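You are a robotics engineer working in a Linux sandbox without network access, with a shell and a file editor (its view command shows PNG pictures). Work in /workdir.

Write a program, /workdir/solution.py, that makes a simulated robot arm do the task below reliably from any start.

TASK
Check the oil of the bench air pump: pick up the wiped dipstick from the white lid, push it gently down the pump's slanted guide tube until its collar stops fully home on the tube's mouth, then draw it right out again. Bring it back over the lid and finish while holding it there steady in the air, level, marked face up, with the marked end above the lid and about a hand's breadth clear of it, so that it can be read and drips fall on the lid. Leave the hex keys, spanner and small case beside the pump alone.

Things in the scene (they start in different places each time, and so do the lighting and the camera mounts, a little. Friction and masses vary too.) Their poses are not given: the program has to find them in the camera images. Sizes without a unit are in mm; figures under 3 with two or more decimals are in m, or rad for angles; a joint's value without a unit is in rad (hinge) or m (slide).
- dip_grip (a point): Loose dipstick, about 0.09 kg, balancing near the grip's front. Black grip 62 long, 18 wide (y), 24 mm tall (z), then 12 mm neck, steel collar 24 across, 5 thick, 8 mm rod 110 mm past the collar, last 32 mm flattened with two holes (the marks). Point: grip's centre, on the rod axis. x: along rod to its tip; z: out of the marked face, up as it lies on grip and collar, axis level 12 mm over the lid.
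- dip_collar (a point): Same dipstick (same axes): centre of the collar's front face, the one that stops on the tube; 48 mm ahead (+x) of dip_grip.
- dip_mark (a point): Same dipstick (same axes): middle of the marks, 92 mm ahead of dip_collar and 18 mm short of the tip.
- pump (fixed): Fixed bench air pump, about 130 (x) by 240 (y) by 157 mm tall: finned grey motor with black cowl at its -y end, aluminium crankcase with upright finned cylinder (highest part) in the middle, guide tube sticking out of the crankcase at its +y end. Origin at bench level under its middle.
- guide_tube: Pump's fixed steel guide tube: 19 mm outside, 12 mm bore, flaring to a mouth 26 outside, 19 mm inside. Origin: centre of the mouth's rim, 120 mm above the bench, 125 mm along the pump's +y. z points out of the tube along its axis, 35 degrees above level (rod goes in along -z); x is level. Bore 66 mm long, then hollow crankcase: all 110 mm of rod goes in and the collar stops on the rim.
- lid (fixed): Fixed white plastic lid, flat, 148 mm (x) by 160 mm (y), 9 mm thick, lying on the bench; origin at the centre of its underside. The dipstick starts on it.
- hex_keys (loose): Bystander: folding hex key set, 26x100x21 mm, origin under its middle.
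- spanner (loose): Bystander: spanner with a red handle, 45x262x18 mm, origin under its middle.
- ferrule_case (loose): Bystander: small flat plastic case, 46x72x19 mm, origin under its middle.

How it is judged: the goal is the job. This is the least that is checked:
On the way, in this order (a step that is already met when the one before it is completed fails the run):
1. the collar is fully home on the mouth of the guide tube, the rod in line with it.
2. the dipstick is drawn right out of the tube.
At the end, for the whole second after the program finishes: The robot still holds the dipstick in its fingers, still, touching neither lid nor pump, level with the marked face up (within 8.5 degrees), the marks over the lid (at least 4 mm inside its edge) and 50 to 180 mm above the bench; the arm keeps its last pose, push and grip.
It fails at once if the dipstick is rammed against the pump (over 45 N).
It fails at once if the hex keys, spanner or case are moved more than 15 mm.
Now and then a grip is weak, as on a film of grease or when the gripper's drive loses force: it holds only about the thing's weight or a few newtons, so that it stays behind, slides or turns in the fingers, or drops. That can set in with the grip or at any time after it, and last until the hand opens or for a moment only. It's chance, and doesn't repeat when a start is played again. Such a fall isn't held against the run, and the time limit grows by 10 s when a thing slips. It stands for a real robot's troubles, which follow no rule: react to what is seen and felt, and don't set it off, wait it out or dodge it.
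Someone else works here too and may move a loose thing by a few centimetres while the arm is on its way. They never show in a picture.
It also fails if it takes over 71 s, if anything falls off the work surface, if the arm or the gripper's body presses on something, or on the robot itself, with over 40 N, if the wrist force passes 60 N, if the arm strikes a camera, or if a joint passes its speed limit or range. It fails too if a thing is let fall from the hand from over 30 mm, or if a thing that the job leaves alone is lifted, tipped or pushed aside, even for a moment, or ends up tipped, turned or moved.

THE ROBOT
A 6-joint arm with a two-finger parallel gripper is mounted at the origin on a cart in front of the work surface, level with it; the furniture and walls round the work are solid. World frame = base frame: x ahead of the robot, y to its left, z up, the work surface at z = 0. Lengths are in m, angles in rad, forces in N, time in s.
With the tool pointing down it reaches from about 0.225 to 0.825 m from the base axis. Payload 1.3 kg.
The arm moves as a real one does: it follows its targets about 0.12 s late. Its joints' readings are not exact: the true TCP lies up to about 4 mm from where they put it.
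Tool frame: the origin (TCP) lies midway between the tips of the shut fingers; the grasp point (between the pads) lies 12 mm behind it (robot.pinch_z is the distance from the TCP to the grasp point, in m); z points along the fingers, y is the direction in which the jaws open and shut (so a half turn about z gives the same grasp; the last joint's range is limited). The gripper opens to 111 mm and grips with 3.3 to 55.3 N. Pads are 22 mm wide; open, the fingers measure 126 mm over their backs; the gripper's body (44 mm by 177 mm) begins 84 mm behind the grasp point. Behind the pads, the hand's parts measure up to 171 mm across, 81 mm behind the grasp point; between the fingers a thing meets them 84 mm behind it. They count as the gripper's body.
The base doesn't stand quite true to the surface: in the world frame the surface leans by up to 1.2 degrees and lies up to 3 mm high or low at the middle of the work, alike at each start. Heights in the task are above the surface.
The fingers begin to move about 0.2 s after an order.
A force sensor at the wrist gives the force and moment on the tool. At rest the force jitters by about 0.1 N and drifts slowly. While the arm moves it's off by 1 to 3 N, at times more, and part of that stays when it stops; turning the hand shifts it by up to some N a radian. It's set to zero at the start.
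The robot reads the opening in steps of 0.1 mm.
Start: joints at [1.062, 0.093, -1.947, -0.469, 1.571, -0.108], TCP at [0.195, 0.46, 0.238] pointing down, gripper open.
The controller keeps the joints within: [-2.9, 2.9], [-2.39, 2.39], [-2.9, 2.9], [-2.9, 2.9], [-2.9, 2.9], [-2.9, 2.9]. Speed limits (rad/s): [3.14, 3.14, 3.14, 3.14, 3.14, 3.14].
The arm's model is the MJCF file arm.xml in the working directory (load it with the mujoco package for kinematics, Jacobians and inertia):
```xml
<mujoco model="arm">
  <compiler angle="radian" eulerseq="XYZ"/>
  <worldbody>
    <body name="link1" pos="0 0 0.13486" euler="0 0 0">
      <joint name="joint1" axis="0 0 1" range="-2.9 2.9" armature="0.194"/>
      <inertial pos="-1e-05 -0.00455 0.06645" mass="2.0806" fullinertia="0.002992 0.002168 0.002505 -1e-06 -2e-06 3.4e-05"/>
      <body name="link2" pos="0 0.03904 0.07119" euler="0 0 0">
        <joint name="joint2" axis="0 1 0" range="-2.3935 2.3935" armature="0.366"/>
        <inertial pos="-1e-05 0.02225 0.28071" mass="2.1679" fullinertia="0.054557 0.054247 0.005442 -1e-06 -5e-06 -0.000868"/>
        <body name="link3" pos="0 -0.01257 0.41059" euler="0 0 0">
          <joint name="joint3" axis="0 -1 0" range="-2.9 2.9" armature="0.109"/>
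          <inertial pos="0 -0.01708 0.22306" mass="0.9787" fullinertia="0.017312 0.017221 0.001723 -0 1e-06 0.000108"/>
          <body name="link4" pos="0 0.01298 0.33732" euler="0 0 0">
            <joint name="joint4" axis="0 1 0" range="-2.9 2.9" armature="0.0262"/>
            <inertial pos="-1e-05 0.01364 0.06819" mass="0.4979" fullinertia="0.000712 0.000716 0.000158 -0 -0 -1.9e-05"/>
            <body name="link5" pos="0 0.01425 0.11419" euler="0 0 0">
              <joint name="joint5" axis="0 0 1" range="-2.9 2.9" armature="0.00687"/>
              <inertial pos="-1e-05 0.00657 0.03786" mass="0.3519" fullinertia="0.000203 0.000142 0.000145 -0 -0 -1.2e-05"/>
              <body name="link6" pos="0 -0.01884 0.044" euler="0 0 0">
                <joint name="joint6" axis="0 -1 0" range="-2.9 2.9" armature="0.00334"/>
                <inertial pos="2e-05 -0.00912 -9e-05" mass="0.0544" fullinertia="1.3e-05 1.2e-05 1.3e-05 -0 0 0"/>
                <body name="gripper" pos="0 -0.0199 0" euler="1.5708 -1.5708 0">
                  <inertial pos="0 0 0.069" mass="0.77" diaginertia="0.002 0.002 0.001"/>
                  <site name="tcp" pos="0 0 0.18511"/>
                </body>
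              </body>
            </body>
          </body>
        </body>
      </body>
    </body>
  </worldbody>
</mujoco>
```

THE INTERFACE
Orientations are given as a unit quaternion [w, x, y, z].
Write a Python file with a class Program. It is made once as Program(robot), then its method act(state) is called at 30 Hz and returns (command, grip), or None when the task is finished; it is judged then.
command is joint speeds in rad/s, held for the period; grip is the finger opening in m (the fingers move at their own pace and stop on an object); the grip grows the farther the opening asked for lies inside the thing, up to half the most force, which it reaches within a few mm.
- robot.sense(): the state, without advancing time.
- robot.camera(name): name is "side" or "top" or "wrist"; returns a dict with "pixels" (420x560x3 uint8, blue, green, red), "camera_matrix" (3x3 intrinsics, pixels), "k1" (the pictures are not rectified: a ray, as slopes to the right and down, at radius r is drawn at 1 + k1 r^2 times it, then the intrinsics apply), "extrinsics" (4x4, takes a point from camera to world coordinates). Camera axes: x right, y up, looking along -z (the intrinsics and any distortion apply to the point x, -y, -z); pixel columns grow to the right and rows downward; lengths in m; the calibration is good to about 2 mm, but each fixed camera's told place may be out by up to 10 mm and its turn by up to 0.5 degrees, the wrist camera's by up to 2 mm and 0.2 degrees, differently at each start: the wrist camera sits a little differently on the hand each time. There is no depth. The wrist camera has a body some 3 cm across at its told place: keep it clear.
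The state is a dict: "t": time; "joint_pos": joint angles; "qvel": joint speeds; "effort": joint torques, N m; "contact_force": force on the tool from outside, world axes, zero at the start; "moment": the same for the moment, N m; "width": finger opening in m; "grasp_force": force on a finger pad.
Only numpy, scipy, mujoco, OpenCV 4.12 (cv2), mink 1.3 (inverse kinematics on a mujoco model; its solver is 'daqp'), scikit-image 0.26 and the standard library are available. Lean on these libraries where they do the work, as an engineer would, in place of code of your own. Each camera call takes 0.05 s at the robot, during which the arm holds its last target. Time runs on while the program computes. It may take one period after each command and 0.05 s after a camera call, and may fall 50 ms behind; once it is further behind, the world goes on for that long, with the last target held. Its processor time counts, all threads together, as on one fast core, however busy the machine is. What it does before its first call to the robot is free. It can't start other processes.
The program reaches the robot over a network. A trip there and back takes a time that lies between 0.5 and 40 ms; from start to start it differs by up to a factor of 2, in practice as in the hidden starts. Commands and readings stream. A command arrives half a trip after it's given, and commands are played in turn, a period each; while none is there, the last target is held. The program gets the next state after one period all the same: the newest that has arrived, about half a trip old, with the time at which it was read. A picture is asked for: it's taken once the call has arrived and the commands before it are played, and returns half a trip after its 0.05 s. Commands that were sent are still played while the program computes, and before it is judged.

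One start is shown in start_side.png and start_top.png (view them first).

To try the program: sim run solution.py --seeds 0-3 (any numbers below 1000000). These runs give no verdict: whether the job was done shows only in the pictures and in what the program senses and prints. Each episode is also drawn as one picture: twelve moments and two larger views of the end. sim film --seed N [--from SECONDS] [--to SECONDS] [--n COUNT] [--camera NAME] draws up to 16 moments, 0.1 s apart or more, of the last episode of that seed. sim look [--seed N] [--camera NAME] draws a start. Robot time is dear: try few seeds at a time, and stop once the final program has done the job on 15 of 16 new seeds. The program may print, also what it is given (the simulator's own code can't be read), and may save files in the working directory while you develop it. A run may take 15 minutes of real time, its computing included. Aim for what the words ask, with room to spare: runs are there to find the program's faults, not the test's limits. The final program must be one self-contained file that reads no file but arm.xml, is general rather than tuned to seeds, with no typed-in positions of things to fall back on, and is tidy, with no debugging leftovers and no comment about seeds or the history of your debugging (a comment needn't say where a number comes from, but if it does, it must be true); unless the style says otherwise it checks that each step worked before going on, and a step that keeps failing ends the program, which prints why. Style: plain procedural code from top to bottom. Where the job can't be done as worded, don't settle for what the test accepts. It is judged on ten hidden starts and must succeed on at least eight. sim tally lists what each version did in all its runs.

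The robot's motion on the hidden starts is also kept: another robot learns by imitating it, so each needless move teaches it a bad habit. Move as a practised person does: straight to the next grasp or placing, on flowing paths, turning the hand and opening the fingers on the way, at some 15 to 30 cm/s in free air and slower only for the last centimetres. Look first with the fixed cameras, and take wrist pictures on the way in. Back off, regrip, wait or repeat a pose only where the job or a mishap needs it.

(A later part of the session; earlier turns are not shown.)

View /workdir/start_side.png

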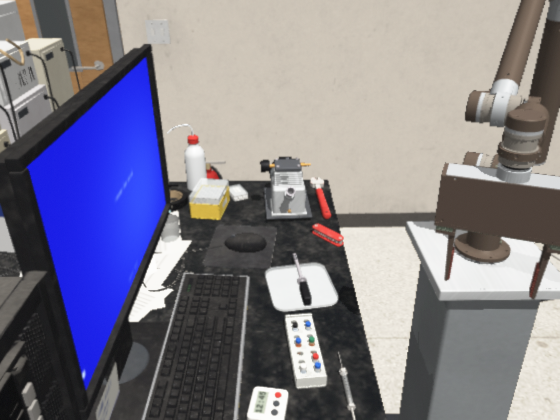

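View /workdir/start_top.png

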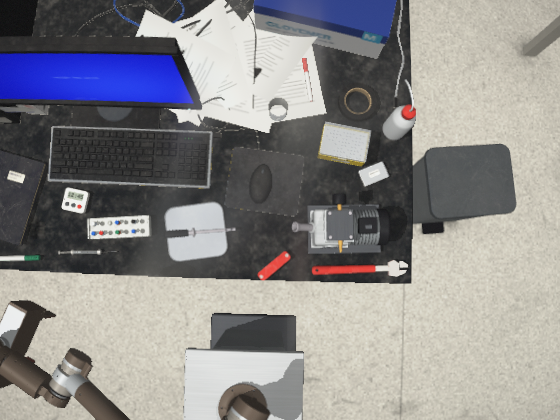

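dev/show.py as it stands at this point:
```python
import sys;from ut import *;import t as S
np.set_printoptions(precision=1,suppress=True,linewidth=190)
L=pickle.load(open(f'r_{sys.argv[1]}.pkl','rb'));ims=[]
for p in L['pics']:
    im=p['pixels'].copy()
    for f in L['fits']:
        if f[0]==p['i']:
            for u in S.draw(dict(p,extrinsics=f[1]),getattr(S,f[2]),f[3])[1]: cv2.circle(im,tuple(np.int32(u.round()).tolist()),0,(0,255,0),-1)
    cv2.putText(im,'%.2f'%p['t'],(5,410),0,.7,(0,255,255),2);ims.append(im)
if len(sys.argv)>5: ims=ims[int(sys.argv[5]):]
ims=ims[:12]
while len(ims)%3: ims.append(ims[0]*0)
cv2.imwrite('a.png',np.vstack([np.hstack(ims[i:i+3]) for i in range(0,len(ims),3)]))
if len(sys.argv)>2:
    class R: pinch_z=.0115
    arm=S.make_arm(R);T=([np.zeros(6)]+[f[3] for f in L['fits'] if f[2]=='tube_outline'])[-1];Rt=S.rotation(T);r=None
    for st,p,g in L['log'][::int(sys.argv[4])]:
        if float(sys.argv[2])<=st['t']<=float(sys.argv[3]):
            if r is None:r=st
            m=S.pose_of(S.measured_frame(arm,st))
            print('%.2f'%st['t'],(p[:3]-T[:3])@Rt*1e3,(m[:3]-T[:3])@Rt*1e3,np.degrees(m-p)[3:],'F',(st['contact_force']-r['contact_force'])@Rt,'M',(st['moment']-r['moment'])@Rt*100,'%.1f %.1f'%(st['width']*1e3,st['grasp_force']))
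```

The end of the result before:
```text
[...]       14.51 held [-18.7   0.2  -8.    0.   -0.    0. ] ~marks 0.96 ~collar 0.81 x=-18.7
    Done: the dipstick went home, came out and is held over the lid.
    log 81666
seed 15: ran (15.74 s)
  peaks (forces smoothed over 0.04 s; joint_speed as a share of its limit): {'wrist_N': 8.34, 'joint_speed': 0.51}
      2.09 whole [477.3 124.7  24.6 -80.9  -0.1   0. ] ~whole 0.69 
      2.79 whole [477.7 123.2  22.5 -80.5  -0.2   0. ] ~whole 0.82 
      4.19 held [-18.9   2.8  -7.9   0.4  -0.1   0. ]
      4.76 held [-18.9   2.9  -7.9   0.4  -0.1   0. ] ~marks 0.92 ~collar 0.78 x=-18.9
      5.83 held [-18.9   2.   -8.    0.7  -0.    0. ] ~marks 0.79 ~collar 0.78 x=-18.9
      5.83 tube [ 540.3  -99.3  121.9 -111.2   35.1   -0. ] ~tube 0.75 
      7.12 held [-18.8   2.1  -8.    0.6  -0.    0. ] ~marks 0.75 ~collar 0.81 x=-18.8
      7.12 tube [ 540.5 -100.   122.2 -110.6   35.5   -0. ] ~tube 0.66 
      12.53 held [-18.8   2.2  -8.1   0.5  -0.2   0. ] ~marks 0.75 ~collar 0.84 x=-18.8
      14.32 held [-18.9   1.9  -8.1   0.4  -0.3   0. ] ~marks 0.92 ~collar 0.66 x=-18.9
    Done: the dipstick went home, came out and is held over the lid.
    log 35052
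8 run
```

```bash
cd /workdir/dev; python show.py 14702 4.2 6.2 2; cp a.png b.png; python show.py 34695 10 16.5 4 6
```

View /workdir/dev/b.png

View /workdir/dev/a.png

```text
4.26 [-185.7   51.1 -248.4] [-186.    51.1 -248.4] [0. 0. 0.] F [0. 0. 0.] M [0. 0. 0.] 27.6 0.0
4.33 [-185.7   51.1 -248.4] [-186.    51.1 -248.4] [ 0.  -0.   0.1] F [-0.4 -0.3 -0. ] M [ 1.9 -1.2  0.8] 17.8 28.0
4.39 [-185.9   51.1 -248.2] [-186.    51.1 -248.4] [0. 0. 0.] F [-0.  0. -0.] M [ 0.5 -0.2 -0.7] 17.8 27.6
4.53 [-187.2   51.1 -246.4] [-186.    51.2 -248.3] [ 0.  -0.   0.1] F [-0.1  0.2 -0. ] M [ 1.6 -1.6  2.6] 18.0 15.5
4.59 [-189.6   51.1 -243. ] [-186.    51.2 -248.3] [ 0.  -0.   0.1] F [-0.2  0.3  0. ] M [3.6 0.1 6. ] 18.0 4.8
4.66 [-193.1   51.1 -238.2] [-186.    51.  -248.3] [ 0. -0.  0.] F [-0.5  0.8  0.1] M [4.4 1.1 9. ] 18.0 4.4
4.72 [-197.5   51.1 -232. ] [-185.8   48.5 -247.8] [-0.  -0.2 -0.5] F [ 1.2  0.4 -0.7] M [ 3.4 10.3 -0.9] 18.0 4.4
4.79 [-202.7   51.1 -224.8] [-187.9   47.3 -244.3] [ 0.  -0.4 -0.6] F [ 0.8  0.7 -0.2] M [4.4 7.5 4.7] 18.0 4.4
4.86 [-208.6   51.1 -216.7] [-191.8   46.7 -238.4] [ 0.  -0.4 -0.6] F [ 0.9 -0.4 -0.8] M [2.3 2.7 1.7] 17.7 4.4
4.92 [-215.    51.1 -207.9] [-197.3   47.3 -231.2] [ 0.  -0.3 -0.5] F [-0.8 -0.4 -0.5] M [ 0.9  4.5 -2.2] 6.6 0.0
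5.06 [-220.2   51.1 -200.7] [-209.    48.7 -215.4] [ 0.  -0.2 -0.2] F [-0.4  0.3  0.7] M [-1.2 -6.9 -0.8] 0.5 0.0
5.12 [-223.1   51.1 -196.6] [-212.6   49.  -210.6] [ 0.  -0.2 -0.3] F [-0.1  0.2 -0.1] M [1.3 2.7 0.5] 0.4 0.0
5.19 [-224.4   51.1 -194.8] [-216.    48.3 -205.7] [ 0.  -0.2 -0.4] F [ 0.3 -1.1 -0.5] M [-0.6  2.2 -3.4] 0.4 0.0
5.26 [-224.8   51.1 -194.3] [-220.3   49.9 -200.2] [ 0.  -0.1 -0.1] F [ 0.8 -0.1  0.6] M [ 0.5 -3.6  0.6] 1.1 0.0
5.33 [-224.8   51.1 -194.3] [-223.1   50.7 -196.8] [ 0. -0.  0.] F [0.3 0.4 0.4] M [ 0.3 -1.9 -0.6] 8.1 0.0
5.39 [-224.8   51.1 -194.3] [-224.    50.5 -195.5] [ 0. -0. -0.] F [-0.   0.4  0.1] M [-0.5 -0.7 -1.4] 17.7 0.0
5.46 [-224.8   51.1 -194.3] [-224.3   50.4 -195. ] [ 0.  -0.1 -0. ] F [0.4 0.3 0.2] M [-0.  -1.1 -0.9] 28.1 0.0
5.53 [-224.8   51.1 -194.3] [-224.4   50.4 -194.9] [ 0.  -0.1 -0.1] F [-0.  -0.1  0.2] M [ 0.7  0.3 -1.2] 38.7 0.0
5.59 [-224.8   51.1 -194.3] [-224.5   50.5 -194.8] [ 0.  -0.1 -0. ] F [0.5 0.  0.2] M [ 0.4 -0.  -0.5] 46.9 0.0
5.66 [-224.8   51.1 -194.3] [-224.7   50.6 -194.7] [ 0. -0. -0.] F [ 0.2 -0.3 -0. ] M [ 0.1  0.2 -0.6] 49.2 0.0
5.72 [-227.5   51.6 -194.4] [-224.7   50.8 -194.6] [ 0. -0. -0.] F [0.4 0.1 0.3] M [ 0.7 -0.1 -0.8] 49.8 0.0
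5.86 [-245.1   55.2 -195.2] [-224.8   50.9 -194.4] [ 0.  -0.1 -0. ] F [ 0.3  0.1 -0.1] M [ 0.7 -0.1 -0.3] 50.0 0.0
5.92 [-270.8   60.5 -196.7] [-225.8   50.8 -193.9] [-0.1 -0.3 -0.2] F [ 1.6 -0.6  0.2] M [-1.3 -5.1 -1.9] 50.0 0.0
5.99 [-294.5   65.4 -198.9] [-235.6   53.  -193.9] [-0.4 -0.4 -0.4] F [ 1.6  1.3 -0.3] M [-1.1 -6.8 -1.1] 50.0 0.0
6.06 [-306.2   68.  -201.9] [-256.3   58.4 -195.1] [-0.4 -0.3 -0.2] F [ 1.5  1.8 -0.2] M [ 0.1 -0.1 -0.8] 50.0 0.0
6.12 [-302.4   67.4 -205.4] [-279.7   64.7 -196. ] [-0.2 -0.   0.1] F [-0.2  1.1 -0.1] M [1.7 1.9 1.5] 50.0 0.0
10.04 [-33.3   0.2   7.1] [-35.7  -0.6   5.8] [ 0.2  0.1 -0.1] F [0. 0. 0.] M [0. 0. 0.] 17.8 27.5
10.18 [-31.7   0.2   7.1] [-33.9  -0.1   6.4] [ 0.1  0.  -0. ] F [-0.   0.   0.3] M [-0.4  0.3 -0.2] 17.8 27.5
10.31 [-30.1   0.2   7.1] [-32.3   0.1   6.7] [ 0.1  0.  -0. ] F [0.4 0.3 0.2] M [-0.2  0.6 -0.1] 17.8 27.5
10.44 [-28.5   0.2   7.1] [-30.6   0.2   6.9] [ 0.1 -0.  -0. ] F [-0.1  0.2 -0. ] M [0.2 0.4 0.1] 17.8 27.5
10.57 [-26.9   0.2   7.1] [-29.4   0.6   6.7] [0.1 0.1 0.1] F [ 0.4  0.4 -0.2] M [0.2 1.3 0.4] 17.8 27.5
10.71 [-25.6   0.2   7.1] [-29.    1.5   5.7] [-0.4  0.4  0.4] F [-1.8 -1.   0.4] M [-14.8  25.3 -14.8] 17.8 27.5
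10.84 [-24.6   0.2   7.1] [-28.    1.4   5.5] [-0.1  0.1  0. ] F [-2.6 -2.   0.8] M [-33.7  39.3 -32.3] 17.8 27.5
10.97 [-23.9   0.2   7.1] [-26.6   1.3   5.9] [ 0.  -0.1 -0.1] F [-2.1 -1.3  0.9] M [-28.3  33.9 -28.1] 17.8 27.5
11.11 [-23.    0.2   7.1] [-25.4   1.3   6.3] [0.1 0.  0.1] F [-2.5 -1.9  0.8] M [-28.9  34.7 -26.4] 17.8 27.5
11.24 [-22.2   0.2   7.1] [-24.3   1.2   6.6] [0.1 0.1 0.2] F [-2.3 -1.7  1.2] M [-28.   34.4 -24.9] 17.8 27.5
11.38 [-21.5   0.2   7.1] [-23.2   1.2   6.9] [0.1 0.1 0.2] F [-2.9 -1.   1.4] M [-18.3  38.  -16.8] 17.8 27.5
11.51 [-20.7   0.2   7.1] [-22.3   1.1   7.2] [0.1 0.1 0.2] F [-2.6 -0.4  1.1] M [ -9.8  36.7 -10.2] 17.8 27.5
11.64 [-19.9   0.2   7.1] [-21.4   1.    7.3] [0.1 0.  0.2] F [-2.5 -0.   1.3] M [-4.2 35.6 -4.6] 17.8 27.5
11.78 [-19.1   0.2   7.1] [-20.6   0.9   7.2] [0.1 0.  0.2] F [-4.  -0.3  1.9] M [-12.5  51.2 -10.7] 17.8 27.6
11.91 [-19.3   0.2   7.1] [-20.5   1.    7.1] [0.1 0.1 0.2] F [-8.8 -3.1  3.7] M [-53.1 107.7 -44.1] 17.8 27.6
12.11 [-19.6   0.2   7.1] [-20.5   1.    7.1] [0.1 0.1 0.2] F [-8.8 -3.   3.8] M [-54.1 108.6 -44.3] 17.8 27.6
12.24 [-19.7   0.2   7.1] [-20.5   1.    7.1] [0.1 0.1 0.2] F [-8.8 -3.   3.5] M [-54.3 108.5 -44.7] 17.8 27.6
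12.38 [-19.7   0.2   7.1] [-17.5  -1.7   8.5] [-0.2 -0.4 -0.4] F [-0.5 -0.9  0.5] M [-3.5  5.  -2.8] 25.3 0.0
12.51 [-19.7   0.2   7.1] [-14.3  -4.5  10.9] [-0.8 -0.8 -0.8] F [ 1.1 -1.2  1.3] M [-5.7 -7.1 -4. ] 44.9 0.0
12.64 [-19.7   0.2   7.1] [-15.9  -2.9   9.8] [-0.5 -0.3 -0.3] F [ 0.1 -0.2  0.8] M [-0.3  1.3 -0.8] 49.6 0.0
12.78 [-20.1   0.    6.9] [-16.   -2.9   9.8] [-0.5 -0.2 -0.3] F [-0.  -0.2  0.3] M [-2.   3.2 -2.1] 50.0 0.0
12.97 [-25.3  -2.7   4. ] [-16.1  -2.2  10.3] [-0.7  1.7 -0.1] F [-0.2  0.1  0.6] M [-1.2  3.8 -1.5] 50.0 0.0
13.11 [-29.2  -4.7   1.8] [-18.   -4.4   7.5] [-1.1  1.5 -0.6] F [-0.1 -1.3  1.6] M [-2.1  2.  -1.2] 50.0 0.0
13.24 [-29.2  -4.7   1.8] [-26.6  -3.9   1.8] [-0.1  0.5 -0.2] F [-1.3 -1.4  1.3] M [-4.2  4.3 -2.3] 50.0 0.0
13.38 [-29.2  -4.7   1.8] [-29.7  -3.3   0.7] [ 0.2  0.  -0.1] F [0.2 0.  0.7] M [-2.2  3.2 -2.2] 49.4 0.0
13.51 [-29.2  -4.7   1.8] [-28.8  -4.5   1.9] [-0.   0.1  0.1] F [-0.5 -0.2  0.7] M [ 0.7  7.3 -0.1] 32.7 0.0
13.64 [-29.2  -4.6   2. ] [-29.   -4.3   2.8] [-0.1 -0.2  0.2] F [-0.6  0.2  1.5] M [ 7.5 -1.7  3.8] 21.0 25.1
13.83 [-29.2  -3.2   4.7] [-29.   -4.4   2.8] [ 0.1 -1.5  0.2] F [-0.   0.6  1.5] M [13.2 -9.9 11.3] 21.0 25.1
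13.97 [-29.2  -1.5   7.8] [-29.1  -5.1   2.9] [ 0.7 -2.3 -0.4] F [0.9 2.7 1.4] M [ 29.8 -31.8  24.4] 21.0 25.1
14.10 [-28.5  -1.2   8.4] [-29.1  -4.8   4. ] [ 0.4 -1.  -0.8] F [-0.1 -0.   0.5] M [  6.3 -11.9   6.1] 21.0 25.0
14.23 [-26.9  -1.2   8.4] [-28.5  -4.    5.9] [ 0.1 -0.2 -0.6] F [ 0.6 -0.2 -0.1] M [-2.7 -1.6 -1.9] 21.0 24.9
14.37 [-25.3  -1.2   8.4] [-28.5  -2.2   7.7] [ 0.  0. -0.] F [ 0.9 -0.1 -0.5] M [-0.7  1.  -1.6] 21.0 24.9
14.50 [-23.7  -1.2   8.4] [-28.1  -1.3   8.4] [-0.5  0.2  0.2] F [ 0.2 -0.1  0.1] M [-0.2  6.3 -9. ] 21.0 24.9
14.63 [-23.3  -1.2   8.4] [-27.8  -0.2   7.5] [-0.2  0.1  0.2] F [-9.7 -5.5  4.4] M [-95.  111.6 -93.3] 20.9 25.2
14.77 [-23.6  -1.2   8.4] [-27.9   0.    7.4] [-0.1 -0.   0.1] F [-13.6  -8.1   6. ] M [-131.6  151.5 -125.3] 20.7 25.5
14.97 [-24.9  -1.2   8.4] [-27.9   0.    7.4] [-0.1 -0.1 -0. ] F [-13.   -6.8   5.7] M [-122.1  140.6 -118.4] 20.7 25.5
15.10 [-31.2  -1.2   8.4] [-27.9   0.    7.4] [-0.1 -0.   0. ] F [-13.6  -7.6   5.9] M [-127.6  149.7 -122.2] 20.7 25.4
15.23 [-42.8  -1.2   8.4] [-28.6  -1.1   7.5] [-0.3 -0.3 -0.4] F [ 1.1 -0.3 -0.4] M [-4.9 -6.5 -4.6] 20.7 25.1
15.37 [-56.1  -1.2   8.4] [-35.9  -2.3  10.6] [-0.7 -0.3 -0.4] F [ 2.  -1.6 -0.5] M [-11.7  -3.9  -8.3] 20.7 25.1
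15.50 [-69.5  -1.2   8.4] [-50.4  -1.4  10.6] [-0.4 -0.3 -0.2] F [ 1.8 -1.5 -0.8] M [-13.4   6.3 -12.2] 20.7 25.0
15.63 [-82.8  -1.2   8.4] [-65.2  -1.1   9.9] [-0.2 -0.2 -0. ] F [ 0.2  0.9 -0.1] M [-12.4  13.7 -15.8] 20.7 25.0
15.83 [-96.1  -1.3   8.4] [-81.5  -1.    8.7] [ 0.  -0.1 -0. ] F [ 0.6 -0.8 -0.3] M [ -8.5   9.5 -12.5] 20.7 25.0
15.97 [-109.5   -1.3    8.4] [-93.4  -1.1   8.5] [ 0.  -0.   0.1] F [ 1.3  0.3 -0.4] M [ -7.3   9.7 -11.3] 20.7 25.1
16.10 [-122.8   -1.3    8.4] [-106.5   -1.9    7.7] [-0.   0.  -0.1] F [-0.1  0.5 -1.3] M [-4.7  7.  -6. ] 20.7 25.1
16.23 [-136.1   -1.3    8.4] [-119.6   -3.1    6.1] [-0.1  0.1 -0.2] F [ 1.5  0.5 -0. ] M [-0.1  0.3 -0.1] 20.7 25.1
16.37 [-149.5   -1.3    8.4] [-133.    -2.7    6.4] [-0.1  0.1 -0.2] F [0.5 0.9 0.2] M [-0.4  0.7  0.3] 20.7 25.1
16.50 [-162.8   -1.3    8.4] [-146.4   -2.     7.4] [-0.   0.  -0.1] F [ 0.4 -0.7  0.2] M [ 0.3  1.1 -0. ] 20.7 25.1
```

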